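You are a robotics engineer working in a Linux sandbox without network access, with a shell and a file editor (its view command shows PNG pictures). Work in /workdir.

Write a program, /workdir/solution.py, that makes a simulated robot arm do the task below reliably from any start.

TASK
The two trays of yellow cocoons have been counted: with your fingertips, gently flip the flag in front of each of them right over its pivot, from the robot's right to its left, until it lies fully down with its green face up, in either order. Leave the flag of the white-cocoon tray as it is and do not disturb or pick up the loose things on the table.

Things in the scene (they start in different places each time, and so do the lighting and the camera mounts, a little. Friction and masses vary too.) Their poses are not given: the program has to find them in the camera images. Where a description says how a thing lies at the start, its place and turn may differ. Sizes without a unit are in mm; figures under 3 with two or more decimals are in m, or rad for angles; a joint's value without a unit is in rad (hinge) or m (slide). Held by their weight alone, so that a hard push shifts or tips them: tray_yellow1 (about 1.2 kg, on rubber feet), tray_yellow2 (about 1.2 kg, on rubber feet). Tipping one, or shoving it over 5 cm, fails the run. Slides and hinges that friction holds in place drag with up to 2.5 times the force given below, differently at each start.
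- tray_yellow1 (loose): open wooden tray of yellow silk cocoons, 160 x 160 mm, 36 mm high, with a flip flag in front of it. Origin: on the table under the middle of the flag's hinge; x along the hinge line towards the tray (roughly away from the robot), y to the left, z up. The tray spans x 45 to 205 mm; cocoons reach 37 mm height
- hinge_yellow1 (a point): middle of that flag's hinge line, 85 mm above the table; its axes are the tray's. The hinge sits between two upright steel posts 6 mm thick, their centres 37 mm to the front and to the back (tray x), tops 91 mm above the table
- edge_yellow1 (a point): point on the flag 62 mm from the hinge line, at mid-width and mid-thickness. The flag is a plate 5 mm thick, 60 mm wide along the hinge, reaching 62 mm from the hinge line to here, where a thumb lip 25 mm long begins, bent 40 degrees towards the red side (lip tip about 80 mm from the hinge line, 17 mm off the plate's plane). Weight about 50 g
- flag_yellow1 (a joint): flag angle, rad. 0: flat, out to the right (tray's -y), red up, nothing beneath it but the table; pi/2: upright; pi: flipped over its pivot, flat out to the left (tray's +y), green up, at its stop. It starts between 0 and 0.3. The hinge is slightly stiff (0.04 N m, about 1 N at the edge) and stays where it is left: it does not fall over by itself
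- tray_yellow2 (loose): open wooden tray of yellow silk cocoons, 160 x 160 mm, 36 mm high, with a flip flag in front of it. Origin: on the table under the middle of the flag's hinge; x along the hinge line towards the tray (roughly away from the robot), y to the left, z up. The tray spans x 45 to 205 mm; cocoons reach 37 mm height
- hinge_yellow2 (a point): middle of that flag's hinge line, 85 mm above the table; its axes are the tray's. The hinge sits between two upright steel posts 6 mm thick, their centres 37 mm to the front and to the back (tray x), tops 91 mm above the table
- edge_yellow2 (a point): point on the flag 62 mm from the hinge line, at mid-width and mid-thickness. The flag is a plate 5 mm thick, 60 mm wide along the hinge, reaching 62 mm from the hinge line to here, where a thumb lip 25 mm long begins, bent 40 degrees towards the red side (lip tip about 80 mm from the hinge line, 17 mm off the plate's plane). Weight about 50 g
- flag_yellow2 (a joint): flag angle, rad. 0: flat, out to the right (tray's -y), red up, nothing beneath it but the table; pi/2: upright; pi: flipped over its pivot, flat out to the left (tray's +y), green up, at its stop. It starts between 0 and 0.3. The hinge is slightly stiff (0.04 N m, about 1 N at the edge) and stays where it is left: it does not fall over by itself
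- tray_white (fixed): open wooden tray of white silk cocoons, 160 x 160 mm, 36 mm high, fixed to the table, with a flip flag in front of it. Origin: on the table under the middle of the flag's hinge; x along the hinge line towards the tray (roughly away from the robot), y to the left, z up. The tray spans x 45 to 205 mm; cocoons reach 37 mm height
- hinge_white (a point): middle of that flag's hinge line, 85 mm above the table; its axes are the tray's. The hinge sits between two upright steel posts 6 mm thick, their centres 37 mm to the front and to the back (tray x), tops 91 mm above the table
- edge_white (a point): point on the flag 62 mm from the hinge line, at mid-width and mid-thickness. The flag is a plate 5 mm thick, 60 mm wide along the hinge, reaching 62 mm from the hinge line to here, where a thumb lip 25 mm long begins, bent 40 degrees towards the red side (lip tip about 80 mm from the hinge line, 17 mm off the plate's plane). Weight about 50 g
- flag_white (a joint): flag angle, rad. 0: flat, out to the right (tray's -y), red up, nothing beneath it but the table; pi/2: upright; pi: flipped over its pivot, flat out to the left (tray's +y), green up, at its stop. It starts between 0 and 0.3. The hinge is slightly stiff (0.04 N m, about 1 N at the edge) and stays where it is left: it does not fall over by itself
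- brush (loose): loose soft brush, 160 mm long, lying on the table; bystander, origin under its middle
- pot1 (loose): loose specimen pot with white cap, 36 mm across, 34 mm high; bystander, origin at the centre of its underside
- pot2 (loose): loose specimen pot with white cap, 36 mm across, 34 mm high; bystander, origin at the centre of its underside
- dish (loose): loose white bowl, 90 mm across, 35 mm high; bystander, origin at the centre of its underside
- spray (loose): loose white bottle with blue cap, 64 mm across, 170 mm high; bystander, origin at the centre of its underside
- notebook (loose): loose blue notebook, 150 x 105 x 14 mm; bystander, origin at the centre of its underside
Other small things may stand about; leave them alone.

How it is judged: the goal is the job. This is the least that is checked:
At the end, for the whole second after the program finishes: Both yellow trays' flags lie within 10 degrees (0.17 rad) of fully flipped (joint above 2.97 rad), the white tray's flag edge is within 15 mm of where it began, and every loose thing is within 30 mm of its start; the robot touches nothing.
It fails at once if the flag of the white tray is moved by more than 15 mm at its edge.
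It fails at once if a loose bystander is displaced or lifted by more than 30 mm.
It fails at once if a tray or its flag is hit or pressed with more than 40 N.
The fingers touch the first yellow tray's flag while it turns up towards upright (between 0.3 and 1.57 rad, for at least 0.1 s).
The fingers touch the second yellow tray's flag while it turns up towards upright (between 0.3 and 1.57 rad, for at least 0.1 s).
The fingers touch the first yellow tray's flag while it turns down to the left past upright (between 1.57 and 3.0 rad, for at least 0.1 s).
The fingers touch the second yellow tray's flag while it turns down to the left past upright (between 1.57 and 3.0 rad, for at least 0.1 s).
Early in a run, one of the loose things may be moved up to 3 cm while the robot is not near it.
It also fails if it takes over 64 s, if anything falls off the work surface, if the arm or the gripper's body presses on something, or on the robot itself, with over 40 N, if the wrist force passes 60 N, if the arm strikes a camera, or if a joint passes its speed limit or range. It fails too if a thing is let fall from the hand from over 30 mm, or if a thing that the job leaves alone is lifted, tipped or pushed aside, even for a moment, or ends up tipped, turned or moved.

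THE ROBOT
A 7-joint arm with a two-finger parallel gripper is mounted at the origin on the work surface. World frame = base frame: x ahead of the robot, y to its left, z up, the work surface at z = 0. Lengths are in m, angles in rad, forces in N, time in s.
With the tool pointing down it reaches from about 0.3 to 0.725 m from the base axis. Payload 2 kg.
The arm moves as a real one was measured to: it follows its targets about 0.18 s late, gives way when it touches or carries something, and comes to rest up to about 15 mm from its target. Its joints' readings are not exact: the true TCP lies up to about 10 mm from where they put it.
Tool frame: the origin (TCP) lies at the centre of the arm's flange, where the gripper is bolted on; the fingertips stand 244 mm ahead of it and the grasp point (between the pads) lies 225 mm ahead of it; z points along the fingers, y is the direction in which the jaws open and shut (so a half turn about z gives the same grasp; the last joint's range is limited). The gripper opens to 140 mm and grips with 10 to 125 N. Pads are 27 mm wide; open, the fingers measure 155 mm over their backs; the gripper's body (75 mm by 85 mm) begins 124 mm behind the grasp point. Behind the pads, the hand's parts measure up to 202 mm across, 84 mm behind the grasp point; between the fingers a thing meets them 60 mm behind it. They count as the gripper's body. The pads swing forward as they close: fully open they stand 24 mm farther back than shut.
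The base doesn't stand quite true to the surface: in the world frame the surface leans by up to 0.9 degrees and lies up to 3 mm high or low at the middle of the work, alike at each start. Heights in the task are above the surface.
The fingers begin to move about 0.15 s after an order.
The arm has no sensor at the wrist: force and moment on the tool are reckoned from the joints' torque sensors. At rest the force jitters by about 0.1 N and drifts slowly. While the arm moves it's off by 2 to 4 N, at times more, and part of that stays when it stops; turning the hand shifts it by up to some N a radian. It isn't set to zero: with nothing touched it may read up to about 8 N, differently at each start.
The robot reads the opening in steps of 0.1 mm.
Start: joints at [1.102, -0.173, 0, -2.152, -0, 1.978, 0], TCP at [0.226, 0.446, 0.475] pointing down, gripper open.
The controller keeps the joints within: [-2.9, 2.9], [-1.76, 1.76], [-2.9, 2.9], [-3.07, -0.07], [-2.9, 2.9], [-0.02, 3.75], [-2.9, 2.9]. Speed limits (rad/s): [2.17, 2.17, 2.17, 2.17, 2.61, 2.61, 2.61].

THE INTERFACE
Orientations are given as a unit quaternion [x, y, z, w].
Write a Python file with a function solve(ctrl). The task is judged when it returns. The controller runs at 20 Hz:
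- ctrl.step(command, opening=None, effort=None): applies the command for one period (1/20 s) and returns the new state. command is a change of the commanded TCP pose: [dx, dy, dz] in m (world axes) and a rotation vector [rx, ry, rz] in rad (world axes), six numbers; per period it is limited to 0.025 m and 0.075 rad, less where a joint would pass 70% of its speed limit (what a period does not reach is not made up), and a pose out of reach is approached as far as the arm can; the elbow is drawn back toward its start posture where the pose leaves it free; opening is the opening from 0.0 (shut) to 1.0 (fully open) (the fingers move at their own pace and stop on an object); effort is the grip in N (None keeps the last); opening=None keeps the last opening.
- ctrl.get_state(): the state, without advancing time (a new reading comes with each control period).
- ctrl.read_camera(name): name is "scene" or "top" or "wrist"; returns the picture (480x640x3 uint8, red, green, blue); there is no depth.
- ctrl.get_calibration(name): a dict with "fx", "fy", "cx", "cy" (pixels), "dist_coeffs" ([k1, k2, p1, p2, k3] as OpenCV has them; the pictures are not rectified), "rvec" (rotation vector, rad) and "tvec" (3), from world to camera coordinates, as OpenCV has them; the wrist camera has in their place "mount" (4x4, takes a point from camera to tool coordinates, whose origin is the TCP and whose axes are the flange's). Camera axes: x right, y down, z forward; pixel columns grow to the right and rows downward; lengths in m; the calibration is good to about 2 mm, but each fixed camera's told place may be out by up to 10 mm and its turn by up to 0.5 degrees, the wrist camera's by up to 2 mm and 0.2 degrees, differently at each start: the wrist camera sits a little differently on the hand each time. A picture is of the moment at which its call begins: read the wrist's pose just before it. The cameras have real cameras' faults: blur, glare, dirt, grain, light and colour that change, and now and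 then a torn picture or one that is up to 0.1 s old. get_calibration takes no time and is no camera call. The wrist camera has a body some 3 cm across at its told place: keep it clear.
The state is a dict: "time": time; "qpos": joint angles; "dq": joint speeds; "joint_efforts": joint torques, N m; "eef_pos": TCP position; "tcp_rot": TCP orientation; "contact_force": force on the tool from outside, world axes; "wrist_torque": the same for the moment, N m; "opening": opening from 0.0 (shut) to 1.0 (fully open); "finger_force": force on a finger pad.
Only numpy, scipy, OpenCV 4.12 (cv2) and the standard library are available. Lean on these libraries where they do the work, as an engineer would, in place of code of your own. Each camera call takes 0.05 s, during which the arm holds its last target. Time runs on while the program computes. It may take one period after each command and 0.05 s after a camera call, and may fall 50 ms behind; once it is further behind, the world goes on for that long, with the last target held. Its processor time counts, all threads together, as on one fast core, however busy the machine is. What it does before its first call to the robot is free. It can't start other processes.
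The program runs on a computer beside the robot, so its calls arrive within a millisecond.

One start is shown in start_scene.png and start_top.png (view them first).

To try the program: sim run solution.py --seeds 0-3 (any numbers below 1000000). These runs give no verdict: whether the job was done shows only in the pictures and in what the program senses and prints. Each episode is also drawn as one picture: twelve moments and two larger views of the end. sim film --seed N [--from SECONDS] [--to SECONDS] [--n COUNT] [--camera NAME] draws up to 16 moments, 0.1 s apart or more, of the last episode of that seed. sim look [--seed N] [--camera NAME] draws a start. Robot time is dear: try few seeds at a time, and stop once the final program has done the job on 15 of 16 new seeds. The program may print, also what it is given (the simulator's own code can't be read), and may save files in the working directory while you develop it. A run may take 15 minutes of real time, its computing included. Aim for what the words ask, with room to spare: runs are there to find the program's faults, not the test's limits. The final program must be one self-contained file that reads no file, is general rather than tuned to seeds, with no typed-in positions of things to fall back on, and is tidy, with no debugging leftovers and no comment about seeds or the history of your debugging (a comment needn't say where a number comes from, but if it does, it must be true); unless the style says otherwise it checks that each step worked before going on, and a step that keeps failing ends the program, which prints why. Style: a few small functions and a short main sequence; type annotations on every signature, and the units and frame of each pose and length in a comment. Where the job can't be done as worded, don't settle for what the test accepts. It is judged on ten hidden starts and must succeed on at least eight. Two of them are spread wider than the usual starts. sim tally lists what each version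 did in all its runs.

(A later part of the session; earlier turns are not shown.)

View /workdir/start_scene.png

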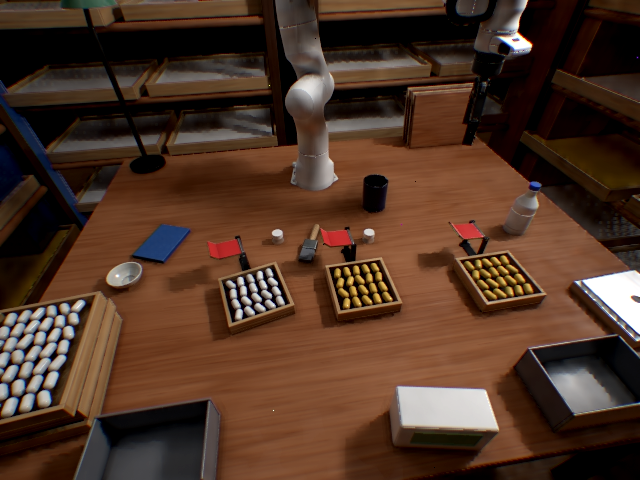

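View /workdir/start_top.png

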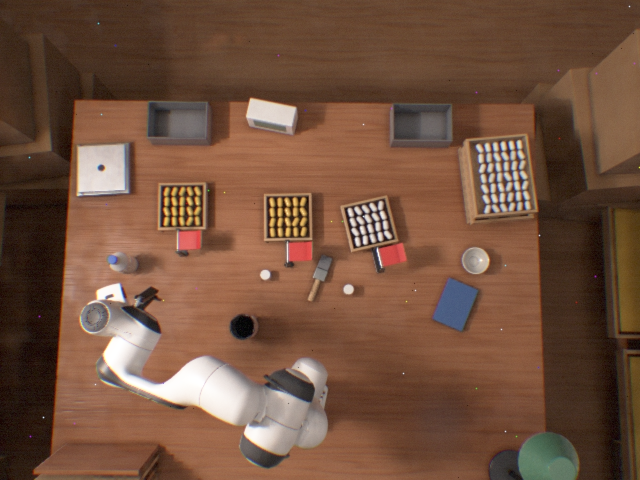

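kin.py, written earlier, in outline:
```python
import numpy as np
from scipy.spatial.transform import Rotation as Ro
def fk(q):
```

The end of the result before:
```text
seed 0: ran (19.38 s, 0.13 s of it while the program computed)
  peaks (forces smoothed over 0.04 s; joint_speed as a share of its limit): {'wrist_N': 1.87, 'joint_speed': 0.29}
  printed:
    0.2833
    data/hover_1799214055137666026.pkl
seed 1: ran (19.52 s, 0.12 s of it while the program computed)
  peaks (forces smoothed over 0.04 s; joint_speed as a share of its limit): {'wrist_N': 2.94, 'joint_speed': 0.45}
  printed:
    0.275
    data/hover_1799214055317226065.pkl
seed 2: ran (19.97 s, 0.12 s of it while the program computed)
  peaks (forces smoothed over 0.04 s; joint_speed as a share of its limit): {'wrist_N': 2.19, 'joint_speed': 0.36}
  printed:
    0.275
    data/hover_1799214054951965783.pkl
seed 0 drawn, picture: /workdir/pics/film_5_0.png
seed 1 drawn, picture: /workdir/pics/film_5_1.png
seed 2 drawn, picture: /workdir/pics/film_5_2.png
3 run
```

```bash
cd /workdir; cat > v.py <<'E'
import pickle,glob,cv2,numpy as np
from scipy.spatial.transform import Rotation as Ro
np.set_printoptions(precision=1,suppress=True,linewidth=170)
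F=sorted(glob.glob('data/hover*'))
for k,f in enumerate(F):
    d=pickle.load(open(f,'rb'));I=[v[3][...,::-1] for v in d['V']]
    cv2.imwrite(f'm{k}.png',np.vstack([np.hstack(I[0::2]),np.hstack(I[1::2])]))
d=pickle.load(open(F[1],'rb'));L=d['log']
for i in range(3,len(L),4):
    p,q,dd,st=L[i];R=Ro.from_quat(st['tcp_rot']);t=st['eef_pos']+R.apply([0,0,.244])
    print(i,p*1000,'err',(t-L[i-3][0])*1000,np.degrees((R*Ro.from_quat(L[i-3][1]).inv()).as_rotvec()),'F',st['contact_force'],st['qpos'],round(st['opening'],3))
E
python3 v.py
```

View /workdir/m0.png

View /workdir/m1.png

View /workdir/m2.png

View /workdir/pics/film_5_0.png

```text
3 [228.2 445.4 231.7] err [-0.1  0.1  0. ] [-0.  -0.   0.1] F [ 2.   1.9 -4.8] [ 1.1 -0.2 -0.  -2.2  0.   2.   0. ] 0.929
7 [234.2 442.6 231.3] err [-0.1 -0.1  0.2] [-0.1 -0.4  0.9] F [ 0.2  3.7 -5.4] [ 1.1 -0.2 -0.  -2.2 -0.   2.   0. ] 0.573
11 [243.7 438.1 230.7] err [ 2.5 -1.8  0.6] [-0.2 -1.   1.4] F [ 0.6  2.3 -4.1] [ 1.1 -0.2 -0.  -2.2  0.   2.   0. ] 0.216
15 [256.4 432.1 229.9] err [ 2.9 -3.2  0.1] [-0.1 -1.3  1.8] F [ 1.1  2.5 -4.7] [ 1.1 -0.2 -0.  -2.2  0.   2.   0.1] 0.0
19 [271.7 424.8 228.9] err [ 2.2 -4.4 -1.4] [-0.  -1.4  2. ] F [ 1.2  2.8 -3.9] [ 1.  -0.2 -0.1 -2.1  0.   2.   0.1] 0.0
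23 [289.4 416.4 227.7] err [ 1.8 -4.9 -1.9] [-0.  -1.6  2.2] F [ 2.   2.  -5.3] [ 1.  -0.2 -0.1 -2.1  0.1  2.   0.1] 0.0
27 [308.9 407.2 226.4] err [ 1.4 -5.2 -2. ] [-0.  -1.6  2.4] F [ 2.5  1.8 -4.2] [ 1.  -0.1 -0.1 -2.1  0.1  2.   0.2] 0.0
31 [330.  397.2 225. ] err [ 0.9 -5.6 -2.3] [-0.1 -1.7  2.5] F [ 3.9  1.5 -5.3] [ 0.9 -0.1 -0.1 -2.1  0.1  2.   0.3] 0.0
35 [352.2 386.6 223.6] err [ 0.3 -5.9 -2.6] [-0.1 -1.8  2.6] F [ 4.2  1.2 -5.1] [ 0.9 -0.1 -0.2 -2.1  0.2  2.   0.3] 0.0
39 [375.  375.8 222.1] err [-0.4 -6.2 -2.8] [-0.2 -1.8  2.6] F [ 5.8  2.6 -5.4] [ 0.9 -0.1 -0.2 -2.1  0.2  1.9  0.4] 0.0
43 [398.2 364.8 220.6] err [-1.  -6.4 -3.1] [-0.3 -1.9  2.7] F [ 5.4 -1.4 -7. ] [ 0.8 -0.  -0.2 -2.1  0.3  1.9  0.5] 0.0
47 [421.3 353.9 219. ] err [-1.9 -6.7 -3.3] [-0.4 -1.8  2.7] F [ 4.8 -2.6 -6.4] [ 0.8 -0.  -0.2 -2.   0.3  1.9  0.6] 0.0
51 [443.9 343.2 217.6] err [-3.5 -7.  -3.3] [-0.5 -1.7  2.8] F [ 6.2 -2.  -5.7] [ 0.7  0.  -0.2 -2.   0.4  1.9  0.7] 0.0
55 [465.5 332.9 216.1] err [-5.8 -7.5 -3. ] [-0.7 -1.4  2.8] F [ 5.  -3.  -6.3] [ 0.7  0.  -0.2 -2.   0.4  1.9  0.8] 0.0
59 [485.9 323.2 214.8] err [-8.3 -7.7 -2.5] [-0.8 -1.   2.9] F [ 4.4 -3.3 -6.6] [ 0.6  0.1 -0.2 -2.   0.5  1.9  0.9] 0.0
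63 [504.6 314.4 213.6] err [-9.  -7.3 -2.4] [-0.8 -0.9  2.9] F [ 4.1 -4.  -6.3] [ 0.6  0.1 -0.2 -2.   0.5  2.   1. ] 0.0
67 [521.1 306.5 212.5] err [-9.2 -7.3 -2.7] [-0.9 -0.8  2.8] F [ 4.1 -4.4 -6.9] [ 0.5  0.1 -0.2 -2.   0.5  2.   1.1] 0.0
71 [535.2 299.9 211.6] err [-9.1 -7.9 -2.8] [-0.9 -0.7  2.6] F [ 4.8 -6.  -6.8] [ 0.5  0.1 -0.2 -2.   0.6  2.   1.2] 0.0
75 [546.3 294.6 210.8] err [-9.  -8.2 -2.9] [-1.  -0.6  2.4] F [ 3.6 -6.  -7.2] [ 0.5  0.1 -0.2 -2.   0.6  2.   1.2] 0.0
79 [554.1 290.9 210.3] err [-9.1 -7.8 -2.9] [-1.  -0.5  2.2] F [ 2.4 -5.7 -8. ] [ 0.5  0.1 -0.2 -2.   0.6  2.   1.3] 0.0
83 [558.2 288.9 210. ] err [-9.  -7.6 -3. ] [-1.1 -0.3  2. ] F [ 2.1 -5.4 -5.6] [ 0.4  0.1 -0.2 -1.9  0.6  2.   1.3] 0.0
87 [558.7 288.7 210. ] err [-8.7 -7.5 -3.1] [-1.1 -0.2  1.7] F [ 1.3 -6.1 -7.1] [ 0.4  0.1 -0.2 -1.9  0.6  2.   1.4] 0.0
91 [558.7 288.7 210. ] err [-8.3 -6.8 -2.9] [-1.  -0.1  1.4] F [ 1.8 -6.3 -7.5] [ 0.4  0.1 -0.2 -1.9  0.6  2.   1.4] 0.0
95 [558.7 288.7 210. ] err [-8.2 -6.  -2.7] [-0.9 -0.   1.3] F [ 1.8 -6.5 -7.2] [ 0.4  0.1 -0.2 -1.9  0.6  2.   1.4] 0.0
99 [558.7 288.7 210. ] err [-8.  -5.5 -2.5] [-0.8  0.   1.2] F [ 1.5 -7.2 -6.9] [ 0.4  0.1 -0.1 -1.9  0.6  2.   1.4] 0.0
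103 [558.7 288.7 210. ] err [-7.9 -5.1 -2.3] [-0.7  0.   1.2] F [ 1.9 -6.9 -7.2] [ 0.4  0.1 -0.1 -1.9  0.6  2.1  1.4] 0.0
107 [559.3 283.5 207.4] err [-7.8 -4.7 -2.1] [-0.6  0.   1.1] F [ 2.3 -7.3 -6.9] [ 0.3  0.1 -0.1 -1.9  0.6  2.1  1.4] 0.0
111 [562.7 250.9 191. ] err [-5.9 -0.8  1.2] [-0.6  0.3  0.4] F [ 2.1 -4.7 -7.1] [ 0.3  0.1 -0.1 -1.9  0.6  2.1  1.4] 0.0
115 [567.3 207.1 169. ] err [0.4 5.6 6.1] [-0.8  0.5 -0.8] F [ 1.5 -6.2 -6.7] [ 0.3  0.2 -0.1 -1.9  0.6  2.1  1.3] 0.0
119 [570.7 174.5 152.6] err [3.4 1.9 3.7] [-1.2  0.6 -1.2] F [ 3.6 -6.6 -7.7] [ 0.2  0.2 -0.1 -2.   0.6  2.1  1.3] 0.0
123 [571.3 169.3 150. ] err [ 4.1 -3.9 -0.1] [-1.3  0.6 -1.3] F [ 2.4 -8.1 -8.2] [ 0.2  0.2 -0.1 -2.   0.6  2.1  1.2] 0.0
127 [571.3 169.3 150. ] err [ 4.3 -6.5 -2. ] [-1.3  0.6 -1.2] F [ 2.6 -6.3 -7.8] [ 0.1  0.2 -0.1 -2.   0.6  2.1  1.2] 0.0
131 [571.3 169.3 150. ] err [ 3.1 -1.9 -1.8] [-1.1  0.6 -0.8] F [ 2.4 -5.6 -6.1] [ 0.1  0.2 -0.1 -2.   0.6  2.1  1.2] 0.0
135 [571.3 169.3 150. ] err [ 2.9 -1.1 -1.5] [-1.   0.6 -0.7] F [ 1.4 -6.1 -7.1] [ 0.1  0.2 -0.1 -2.   0.6  2.1  1.2] 0.0
139 [571.3 169.3 150. ] err [ 3.  -1.1 -1.2] [-0.8  0.6 -0.8] F [ 2.3 -6.6 -7.9] [ 0.1  0.2 -0.1 -2.   0.6  2.1  1.2] 0.0
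143 [571.2 170.2 152.6] err [ 2.9 -0.4 -0.9] [-0.6  0.7 -0.8] F [ 3.9 -6.2 -7.7] [ 0.1  0.2 -0.1 -2.   0.6  2.1  1.2] 0.0
147 [570.6 175.6 169. ] err [ 3.  -0.5 -5.2] [-0.5  0.6 -0.6] F [ 3.3 -5.1 -8.8] [ 0.1  0.2 -0.1 -2.   0.6  2.1  1.2] 0.0
151 [569.8 182.9 191. ] err [  3.4  -0.  -11.1] [-0.1 -0.1  0. ] F [ 2.5 -6.5 -7.3] [ 0.1  0.2 -0.  -2.   0.6  2.   1.2] 0.0
155 [569.3 188.4 207.4] err [ 3.5  2.3 -8.3] [ 0.5 -0.6  0.3] F [ 2.8 -6.8 -6.9] [ 0.1  0.2 -0.  -1.9  0.6  2.   1.2] 0.0
159 [567.7 185.4 210. ] err [ 3.   3.2 -4.1] [ 0.7 -0.8  0.3] F [ 1.4 -5.3 -6.5] [ 0.1  0.1 -0.  -1.9  0.6  2.   1.2] 0.0
163 [558.5 160.9 210. ] err [ 6.7  5.2 -1.1] [ 0.5 -0.6  0.4] F [ 2.7 -5.3 -8.1] [ 0.1  0.1 -0.  -1.9  0.6  2.   1.3] 0.0
167 [546. 128. 210.] err [13.5  7.1 -0.6] [0.4 0.1 1.1] F [ 3.  -5.7 -6.1] [ 0.   0.1 -0.  -2.   0.6  2.   1.3] 0.0
171 [536.7 103.5 210. ] err [10.2  1.8  1.3] [0.4 0.7 1.3] F [ 1.3 -6.3 -6.6] [-0.   0.  -0.1 -2.   0.6  2.   1.3] 0.0
175 [535.3  99.7 210. ] err [ 2.5 -3.   3.7] [0.4 0.6 0.8] F [ 1.1 -8.2 -5.6] [-0.  -0.  -0.1 -2.1  0.6  2.   1.3] 0.0
179 [535.3  99.7 210. ] err [-4.8 -4.5  3.2] [ 0.3  0.4 -0. ] F [ 2.3 -5.9 -8.3] [-0.  -0.1 -0.1 -2.2  0.6  2.   1.3] 0.0
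183 [535.3  99.7 210. ] err [-5.9 -3.9  0.5] [ 0.1  0.4 -0.2] F [ 0.7 -7.  -6.6] [-0.  -0.1 -0.1 -2.2  0.6  2.   1.3] 0.0
187 [535.3  99.7 210. ] err [-5.2 -2.8 -0.2] [-0.1  0.2 -0.2] F [ 1.2 -8.6 -6.8] [-0.  -0.1 -0.1 -2.2  0.6  2.   1.3] 0.0
191 [535.3  99.7 210. ] err [-4.5 -2.  -0.1] [-0.1  0.1 -0.2] F [ 1.4 -8.8 -5.6] [-0.  -0.1 -0.1 -2.2  0.6  2.   1.3] 0.0
195 [534.7  94.5 207.4] err [-4.1 -1.5 -0.1] [-0.2  0.  -0.1] F [ 1.7 -7.4 -6.2] [-0.  -0.1 -0.1 -2.2  0.6  2.   1.3] 0.0
199 [531.3  61.9 191. ] err [-2.6  5.6  4.1] [-0.2  0.1 -0.6] F [ 2.  -5.2 -7.6] [-0.  -0.1 -0.1 -2.2  0.6  2.   1.3] 0.0
203 [526.7  18.1 169. ] err [-0.4 11.9  9.3] [-0.2  0.3 -1.8] F [ 2.5 -6.4 -6.8] [-0.1 -0.  -0.1 -2.2  0.6  2.   1.2] 0.0
207 [523.3 -14.5 152.6] err [-0.2  4.7  4.8] [-0.2  0.3 -2.2] F [ 1.8 -6.1 -6.8] [-0.1  0.  -0.1 -2.2  0.6  2.   1.1] 0.0
211 [522.7 -19.7 150. ] err [-5.3 -2.2 -4.5] [-0.2  0.4 -1.8] F [ 0.6 -7.5 -8.2] [-0.2  0.  -0.2 -2.2  0.6  2.   1.1] 0.0
215 [522.7 -19.7 150. ] err [-5.4 -5.  -7.9] [-0.2  0.1 -1. ] F [ 0.5 -7.  -8. ] [-0.2  0.1 -0.2 -2.2  0.6  2.   1. ] 0.0
219 [522.7 -19.7 150. ] err [-0.6 -1.4 -4. ] [-0.4 -0.4 -0.4] F [ 2.  -6.1 -7.9] [-0.2  0.1 -0.1 -2.2  0.6  2.   1. ] 0.0
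223 [522.7 -19.7 150. ] err [ 1.1  0.2 -1.6] [-0.3 -0.6 -0.2] F [ 0.9 -6.4 -6.5] [-0.2  0.1 -0.1 -2.2  0.6  2.   1. ] 0.0
227 [522.7 -19.7 150. ] err [ 0.7  0.1 -0.3] [-0.1 -0.5 -0.1] F [ 2.4 -6.6 -8. ] [-0.2  0.1 -0.1 -2.2  0.6  2.   1. ] 0.0
231 [522.8 -18.8 152.6] err [ 0.2 -0.2  0.3] [-0.1 -0.4  0. ] F [ 2.7 -6.9 -8. ] [-0.2  0.1 -0.1 -2.2  0.6  2.   1. ] 0.0
235 [523.4 -13.4 169. ] err [ 0.4 -0.5 -2.5] [ 0.1 -0.4  0.4] F [ 0.5 -6.7 -7.6] [-0.2  0.1 -0.1 -2.2  0.6  2.   1. ] 0.0
239 [524.2  -6.1 191. ] err [ 3.1 -1.8 -9.3] [ 0.3 -0.6  1.4] F [ 4.3 -6.8 -7.1] [-0.2  0.1 -0.1 -2.1  0.6  2.   1. ] 0.0
243 [524.7  -0.6 207.4] err [ 4.6 -1.5 -7.9] [ 0.4 -0.6  1.6] F [ 1.3 -7.4 -7.3] [-0.2  0.  -0.1 -2.1  0.6  1.9  1.1] 0.0
247 [524.3  -3.4 210. ] err [ 3.6 -0.2 -0.4] [ 0.2 -0.7  1.2] F [ 1.5 -5.8 -6.3] [-0.2 -0.  -0.1 -2.1  0.6  1.9  1.1] 0.0
251 [520.5 -29.7 210. ] err [3.7 1.6 4.9] [-0.  -0.3  0.6] F [ 2.2 -4.3 -5.5] [-0.2 -0.  -0.1 -2.1  0.5  1.9  1.1] 0.0
255 [513.8 -74.9 210. ] err [5.5 3.8 4. ] [-0.   1.1 -0.2] F [ 2.  -6.2 -7. ] [-0.3 -0.  -0.1 -2.1  0.5  1.9  1.1] 0.0
259 [ 505.6 -131.5  210. ] err [2.4 0.8 1.9] [ 0.3  2.1 -1. ] F [ 1.  -5.4 -7. ] [-0.3 -0.  -0.1 -2.1  0.5  1.9  1.1] 0.0
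263 [ 496.8 -191.9  210. ] err [-4.7 -5.5 -0.6] [-0.2  1.7 -0.7] F [ 1.1 -6.7 -6.7] [-0.4 -0.  -0.2 -2.1  0.5  1.9  1. ] 0.0
267 [ 488.5 -248.5  210. ] err [-11.3  -4.7  -0.1] [-0.7  1.1 -0. ] F [ 1.  -5.9 -6.5] [-0.5 -0.  -0.2 -2.1  0.6  2.   0.9] 0.0
271 [ 481.9 -293.7  210. ] err [-12.8   5.1   3. ] [-0.3 -0.2  0.1] F [ 0.2 -6.5 -5.6] [-0.5 -0.  -0.3 -2.1  0.6  2.   0.8] 0.0
275 [ 478.1 -320.   210. ] err [-9.7  9.4  1.6] [-0.  -0.6 -0.1] F [ 0.1 -7.4 -6.4] [-0.6  0.  -0.3 -2.1  0.6  2.   0.8] 0.0
279 [ 477.5 -323.6  210. ] err [-2.9  1.2 -1.8] [-0.3 -0.5 -0.3] F [-0.1 -7.6 -5.8] [-0.6  0.1 -0.3 -2.1  0.7  2.   0.8] 0.0
283 [ 477.5 -323.6  210. ] err [ 3.5 -7.7 -4.5] [-0.6 -0.3 -0.3] F [ 0.  -5.9 -8.1] [-0.6  0.1 -0.3 -2.   0.7  2.   0.8] 0.0
287 [ 477.5 -323.6  210. ] err [ 7.2 -5.4 -3. ] [-0.5 -0.4  0.3] F [ 1.6 -7.8 -6.9] [-0.7  0.1 -0.2 -2.   0.7  2.   0.8] 0.0
291 [ 477.5 -323.6  210. ] err [ 6.4 -3.5 -2.1] [-0.1 -0.4  0.4] F [-0.1 -7.2 -6.3] [-0.7  0.1 -0.2 -2.   0.7  2.   0.8] 0.0
295 [ 477.5 -323.6  210. ] err [ 4.8 -3.5 -1.7] [ 0.2 -0.4  0.4] F [ 0.7 -7.9 -6.6] [-0.7  0.1 -0.2 -2.   0.7  2.   0.8] 0.0
299 [ 475.8 -328.5  207.4] err [ 4.9 -3.3  1.6] [ 0.2 -0.7  0.4] F [ 0.2 -7.8 -7.7] [-0.7  0.1 -0.2 -2.   0.7  2.   0.8] 0.0
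303 [ 464.5 -359.3  191. ] err [5.1 1.9 7.3] [ 0.2 -0.7 -0.2] F [ 2.4 -6.7 -6. ] [-0.7  0.1 -0.2 -2.   0.7  2.   0.8] 0.0
307 [ 449.5 -400.7  169. ] err [-0.6 13.8 11.9] [ 0.3 -0.2 -1.6] F [ 0.7 -4.5 -6.1] [-0.8  0.1 -0.2 -2.   0.7  2.   0.7] 0.0
311 [ 438.2 -431.5  152.6] err [-5.8 12.5  6.4] [ 0.   0.2 -1.6] F [-0.1 -6.7 -6.6] [-0.9  0.2 -0.2 -1.9  0.7  1.9  0.7] 0.0
315 [ 436.5 -436.4  150. ] err [-7.2  0.4 -5.3] [ 0.2  0.4 -0.9] F [-1.3 -7.4 -6.1] [-0.9  0.3 -0.2 -1.8  0.7  1.9  0.6] 0.0
319 [ 436.5 -436.4  150. ] err [ -1.8  -9.5 -12.1] [0.3 0.3 0.2] F [ 0.5 -7.4 -7.5] [-0.9  0.4 -0.1 -1.7  0.7  1.9  0.6] 0.0
323 [ 436.5 -436.4  150. ] err [ 6.3 -8.3 -6.3] [-0.1 -0.2  1.3] F [ 0.9 -6.9 -6.2] [-1.   0.4 -0.1 -1.7  0.6  1.9  0.6] 0.0
327 [ 436.5 -436.4  150. ] err [ 8.  -7.9 -0.7] [-0.4 -0.6  1.7] F [ 1.1 -8.1 -7.8] [-1.   0.4 -0.1 -1.7  0.6  1.9  0.6] 0.0
331 [ 436.5 -436.4  150. ] err [ 4.9 -8.   3.6] [-0.4 -0.7  1.4] F [ 0.5 -7.5 -5.9] [-1.   0.4 -0.1 -1.7  0.6  1.9  0.6] 0.0
335 [ 436.8 -435.6  152.6] err [-0.9  0.1  3.8] [ 0.5 -0.3  0.8] F [ 1.4 -8.6 -7. ] [-1.   0.4 -0.1 -1.8  0.6  1.9  0.6] 0.0
339 [ 438.6 -430.4  169. ] err [-1.8  3.2  0.6] [ 0.7 -0.1  0.4] F [-0.5 -7.2 -9.3] [-1.   0.3 -0.  -1.8  0.6  1.9  0.6] 0.0
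343 [ 441.2 -423.5  191. ] err [ 0.4  0.1 -3.7] [ 0.2 -0.  -0. ] F [ 0.5 -6.3 -5.8] [-1.   0.3 -0.  -1.8  0.6  1.9  0.7] 0.0
347 [ 443.  -418.4  207.4] err [ 2.9 -3.2 -1.5] [-0.7 -0.2 -0.4] F [ 0.9 -7.5 -5.7] [-1.   0.3 -0.  -1.8  0.6  1.9  0.7] 0.0
```

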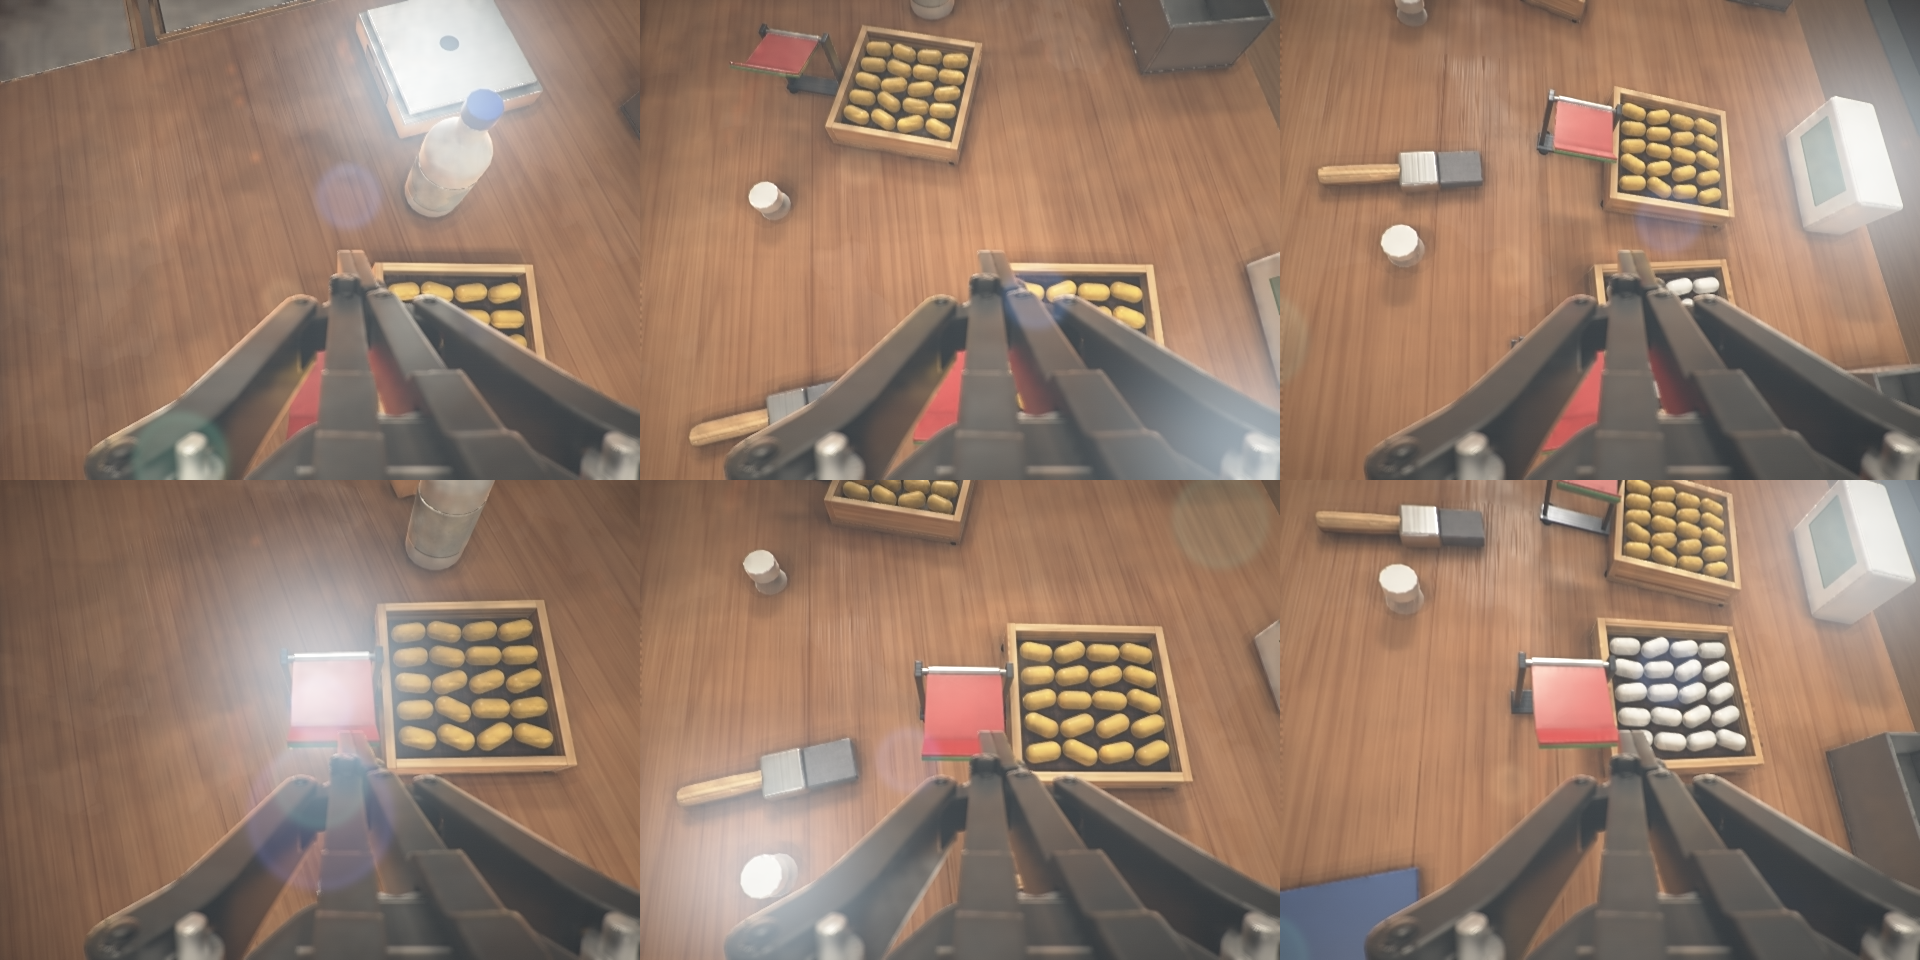

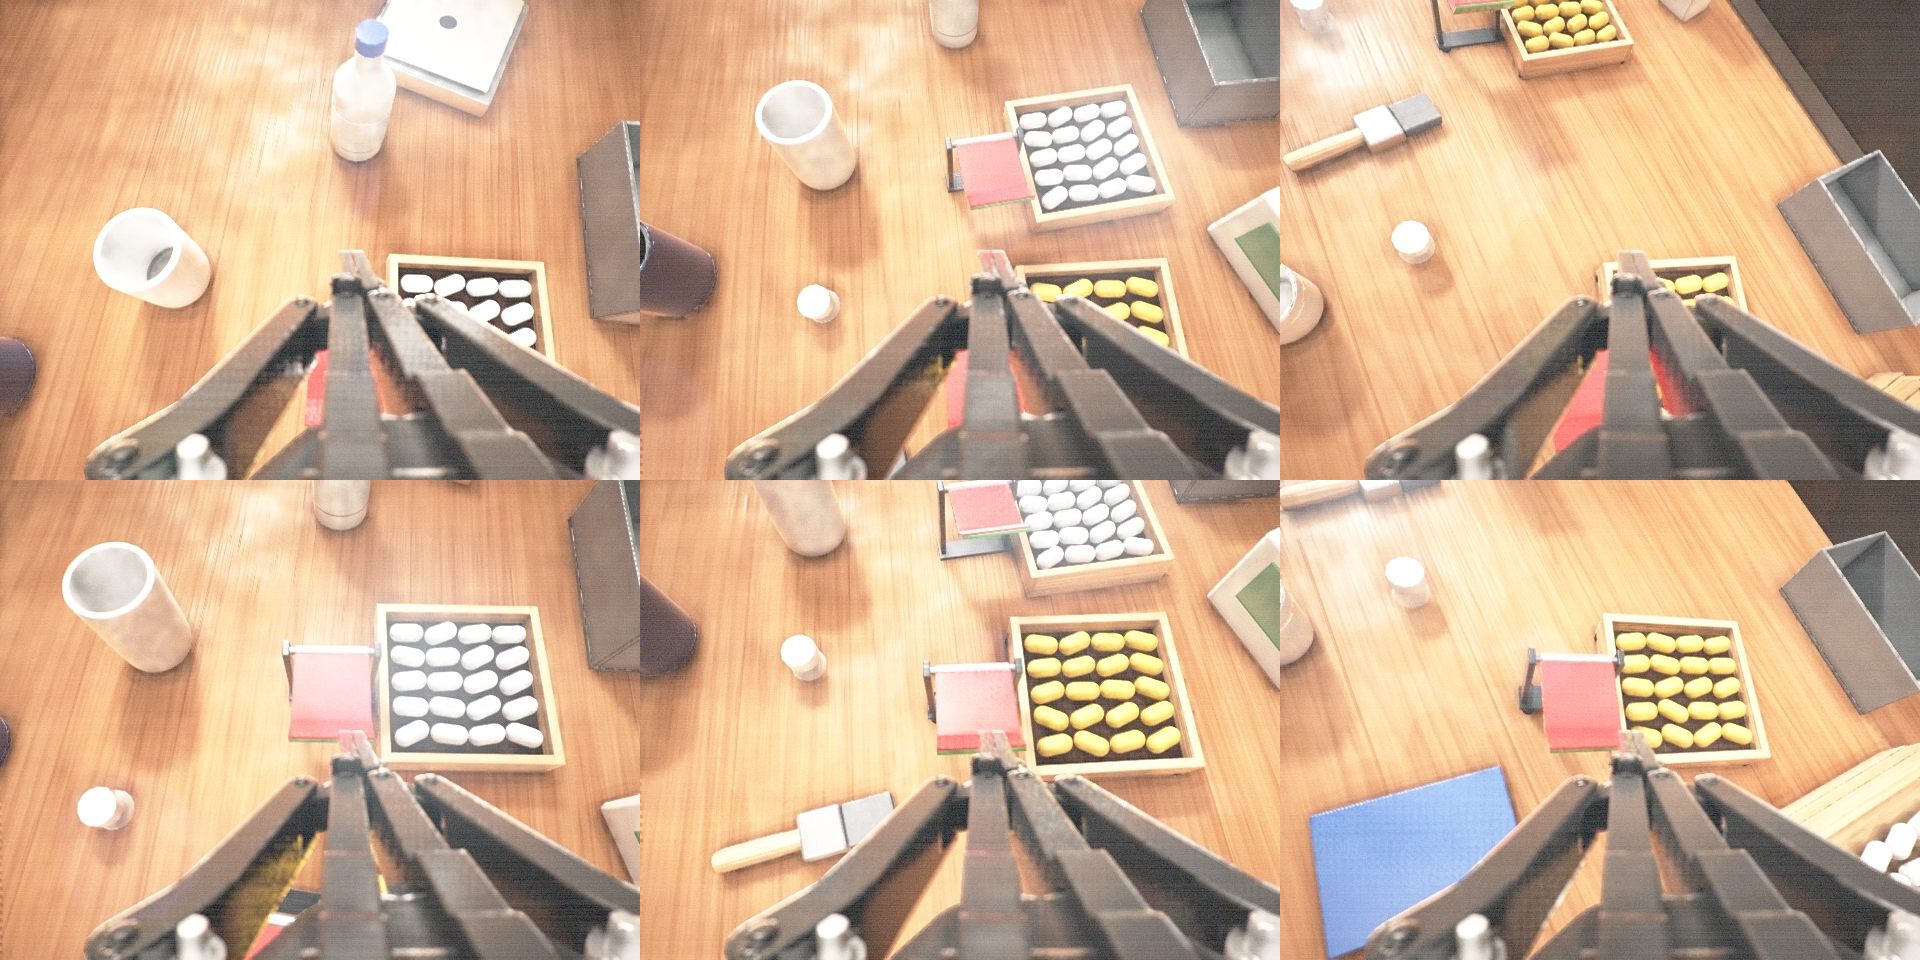

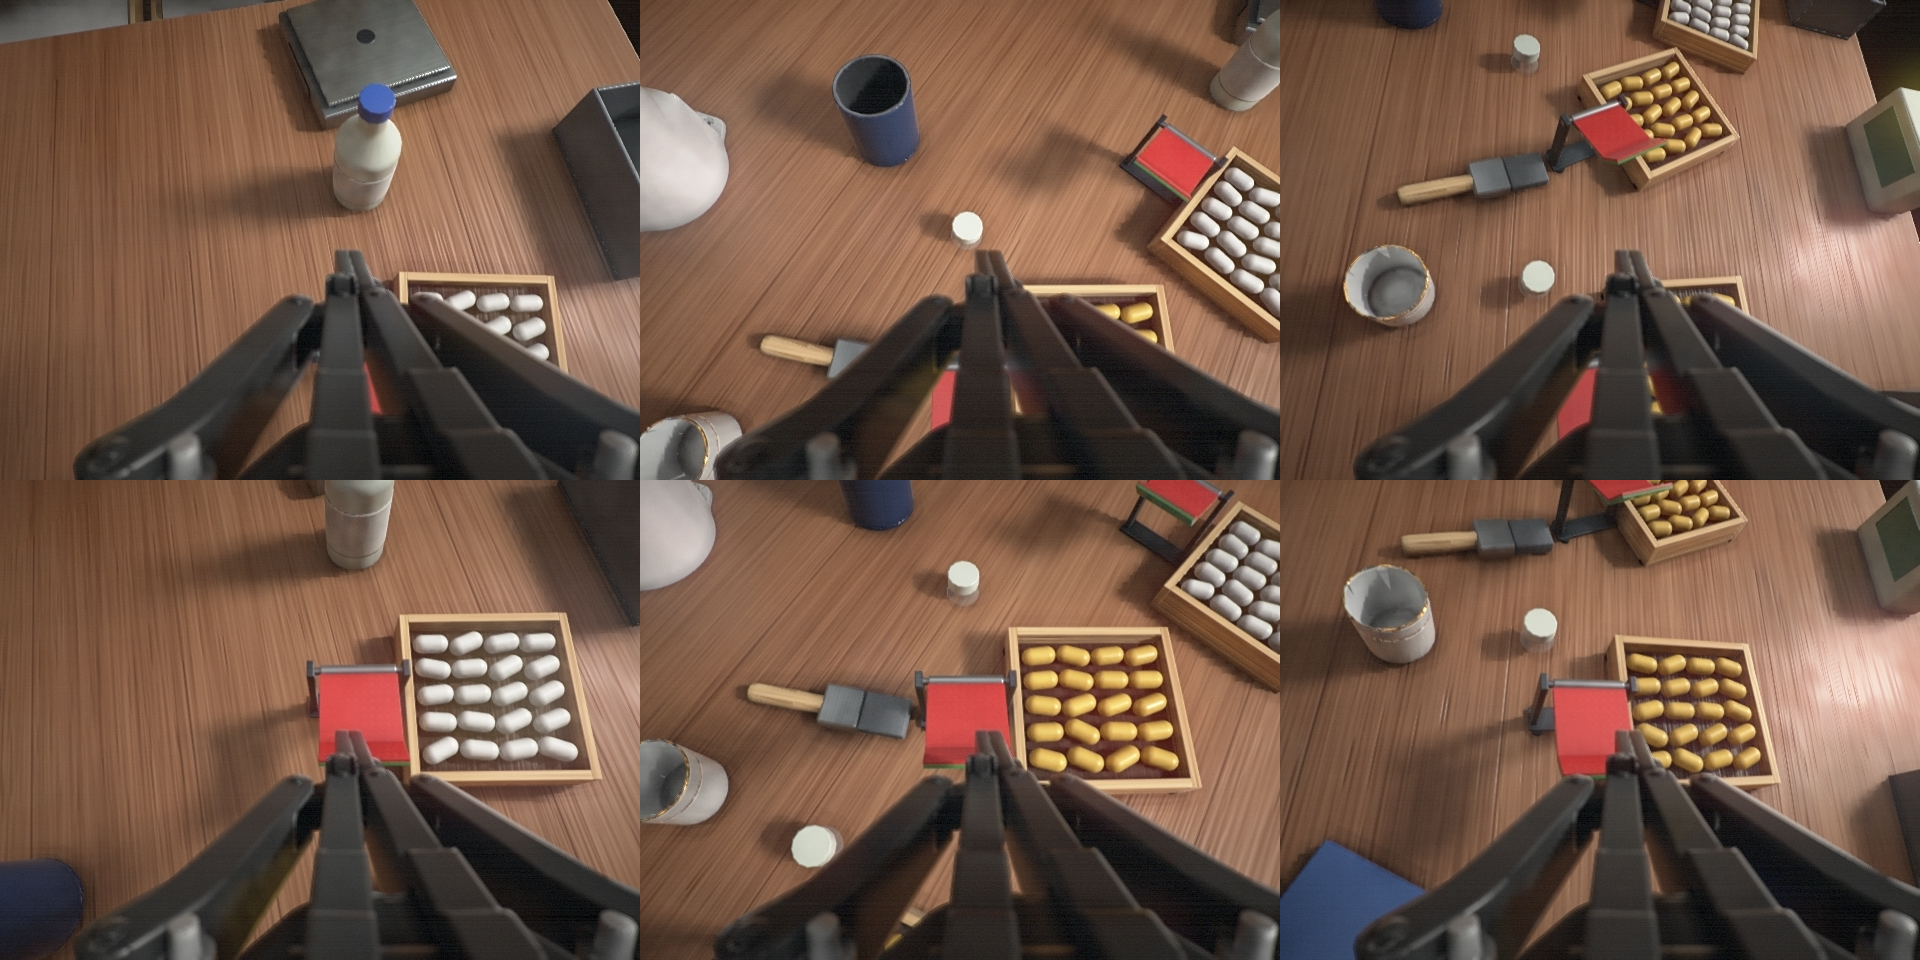

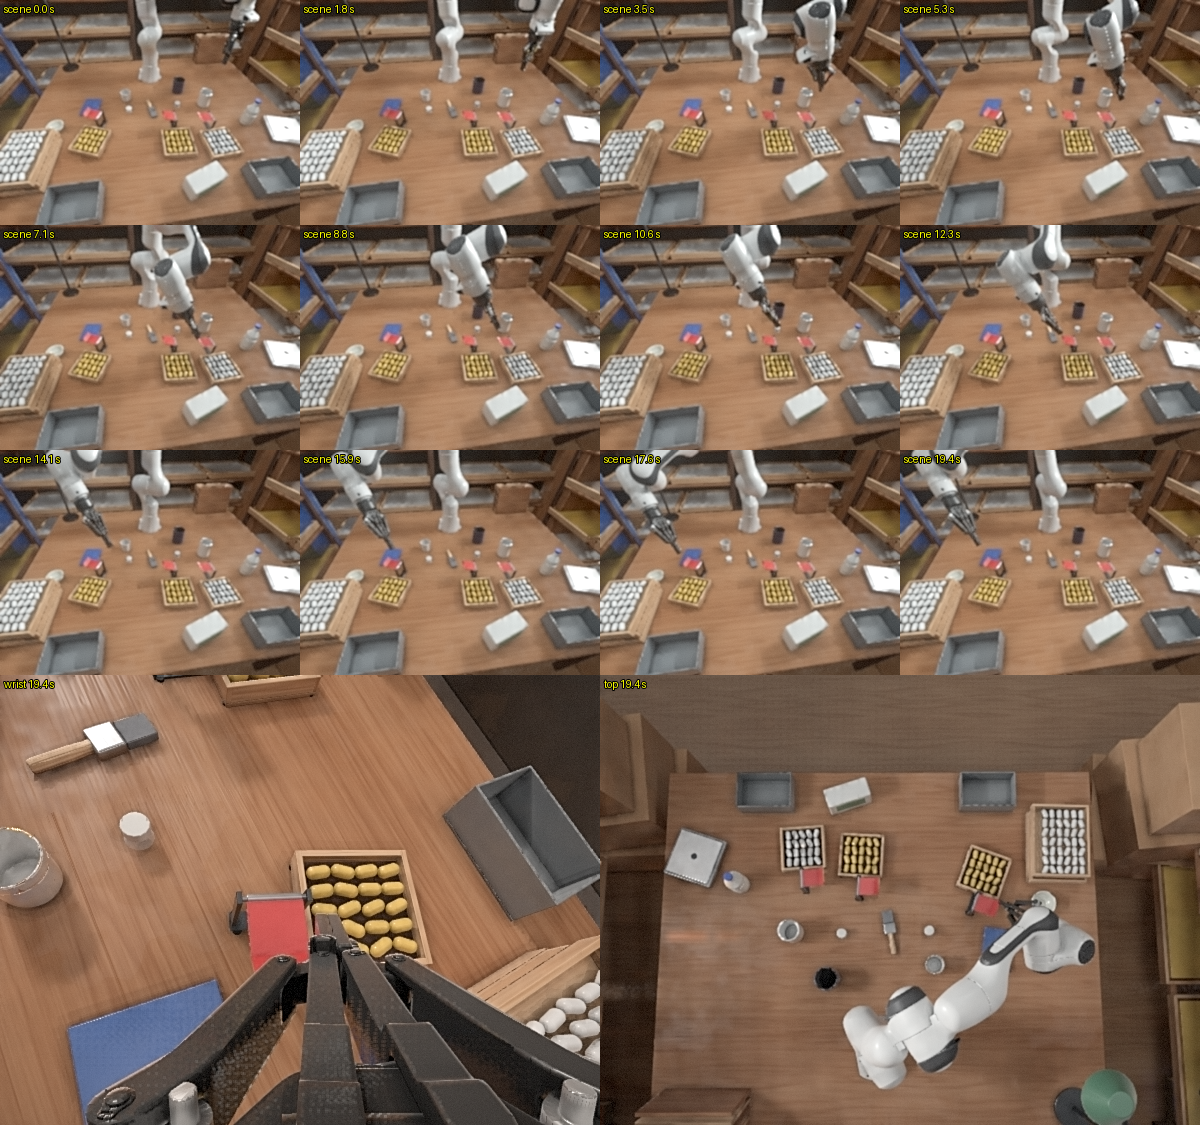

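```bash
cd /workdir; cat > ident.py <<'E'
import pickle,glob,numpy as np
from kin import *
np.set_printoptions(precision=4,suppress=True,linewidth=170)
for f in sorted(glob.glob('data/hover*')):
    L=pickle.load(open(f,'rb'))['log']
    p=np.array([0.2259,0.4461,0.4759]);R=Ro.from_quat([0.852,0.5235,0.0006,-0.0004])
    A=[];B=[];W=np.r_[1,1,1,.3,.3,.3]
    Q=np.array([l[3]['qpos'] for l in L]);V=np.gradient(Q,.05,axis=0);Ac=np.gradient(V,.05,axis=0)
    for i,(_,_,d,st) in enumerate(L):
        p=p+d[:3];R=Ro.from_rotvec(d[3:])*R
        T,J=fk(st['qpos']);e=np.r_[p-st['eef_pos'],(R*Ro.from_quat(st['tcp_rot']).inv()).as_rotvec()]
        if i>10:
            A.append(W[:,None]*np.hstack([J*V[i],J*np.tanh(V[i]/.004),J*Ac[i],J]));B.append(W*e)
    A=np.vstack(A);B=np.concatenate(B);x=np.linalg.lstsq(A,B,rcond=1e-4)[0]
    print(x.reshape(4,7),(B-A@x).reshape(-1,6).std(0))
print(np.array([l[3]['qpos'] for l in L[80:104]]))
E
python3 ident.py
python3 -c "
import cv2,numpy as np
I=[cv2.imread(f'm{k}.png') for k in range(3)]
C=[I[0][590:790,250:600],I[1][590:790,890:1240],I[2][590:790,270:620],I[0][590:790,1480:1830]]
C=[cv2.resize(c,None,fx=2.7,fy=2.7,interpolation=cv2.INTER_CUBIC) for c in C]
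cv2.imwrite('m.png',np.vstack([np.hstack(C[:2]),np.hstack(C[2:])]))"
```

View /workdir/m.png

```text
[[ 0.1726  0.2097  0.1837  0.2112  0.1557  0.1907  0.1852]
 [ 0.0047  0.0077 -0.0013  0.0069  0.0196  0.0119  0.0229]
 [ 0.0153  0.0207  0.0167  0.0191  0.0115  0.0198  0.0125]
 [-0.0097 -0.012   0.0128 -0.0131  0.0086  0.0042 -0.0094]] [0.0046 0.0031 0.0036 0.0024 0.003  0.0019]
[[ 0.165   0.1956  0.1575  0.2079  0.1831  0.2184  0.1868]
 [ 0.0019  0.0054  0.0008  0.0064  0.0183  0.009   0.0212]
 [ 0.0172  0.0196  0.0159  0.0173  0.0148  0.0137  0.0146]
 [-0.0255 -0.0035  0.0252 -0.0032  0.0027 -0.0007 -0.0054]] [0.0041 0.0037 0.0027 0.0025 0.0024 0.0023]
[[ 0.1687  0.2164  0.151   0.218   0.1616  0.1804  0.1718]
 [-0.0005  0.0056  0.0009  0.0064  0.0197  0.0156  0.0247]
 [ 0.0164  0.0212  0.0157  0.016   0.011   0.0128  0.0127]
 [-0.019  -0.0089  0.0163 -0.011   0.006   0.0033 -0.0078]] [0.0041 0.0041 0.0033 0.0023 0.0031 0.0027]
[[ 0.6251 -0.0727 -0.1949 -2.2093  0.5761  2.2897  1.5294]
 [ 0.6213 -0.072  -0.1931 -2.211   0.5792  2.2975  1.5515]
 [ 0.6177 -0.0713 -0.1911 -2.2125  0.582   2.3051  1.573 ]
 [ 0.614  -0.0706 -0.189  -2.214   0.5846  2.3123  1.5936]
 [ 0.6106 -0.0699 -0.1868 -2.2152  0.5869  2.3192  1.6135]
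 [ 0.6072 -0.0692 -0.1846 -2.2164  0.589   2.3258  1.6324]
 [ 0.6039 -0.0684 -0.1824 -2.2174  0.5908  2.3319  1.6503]
 [ 0.6007 -0.0677 -0.1802 -2.2183  0.5923  2.3376  1.6672]
 [ 0.5977 -0.067  -0.1779 -2.2191  0.5937  2.3429  1.6831]
 [ 0.5947 -0.0664 -0.1757 -2.2198  0.5949  2.3478  1.6978]
 [ 0.5919 -0.0658 -0.1736 -2.2203  0.5959  2.3522  1.7113]
 [ 0.5891 -0.0652 -0.1714 -2.2208  0.5968  2.3562  1.7235]
 [ 0.5865 -0.0646 -0.1692 -2.2212  0.5976  2.3597  1.7345]
 [ 0.584  -0.0642 -0.1671 -2.2216  0.5982  2.3627  1.7441]
 [ 0.5817 -0.0637 -0.1651 -2.2218  0.5987  2.3652  1.7523]
 [ 0.5794 -0.0634 -0.1631 -2.222   0.5991  2.3671  1.7591]
 [ 0.5772 -0.0631 -0.1611 -2.2222  0.5994  2.3686  1.7643]
 [ 0.5752 -0.0629 -0.1592 -2.2222  0.5996  2.3696  1.7681]
 [ 0.5733 -0.0628 -0.1573 -2.2223  0.5998  2.3701  1.7707]
 [ 0.5715 -0.0628 -0.1555 -2.2223  0.6     2.3704  1.7724]
 [ 0.5697 -0.0628 -0.1537 -2.2223  0.6002  2.3705  1.7736]
 [ 0.568  -0.0628 -0.1519 -2.2223  0.6003  2.3705  1.7743]
 [ 0.5663 -0.0627 -0.1502 -2.2223  0.6005  2.3705  1.7748]
 [ 0.5646 -0.0628 -0.1486 -2.2223  0.6007  2.3705  1.7751]]
```

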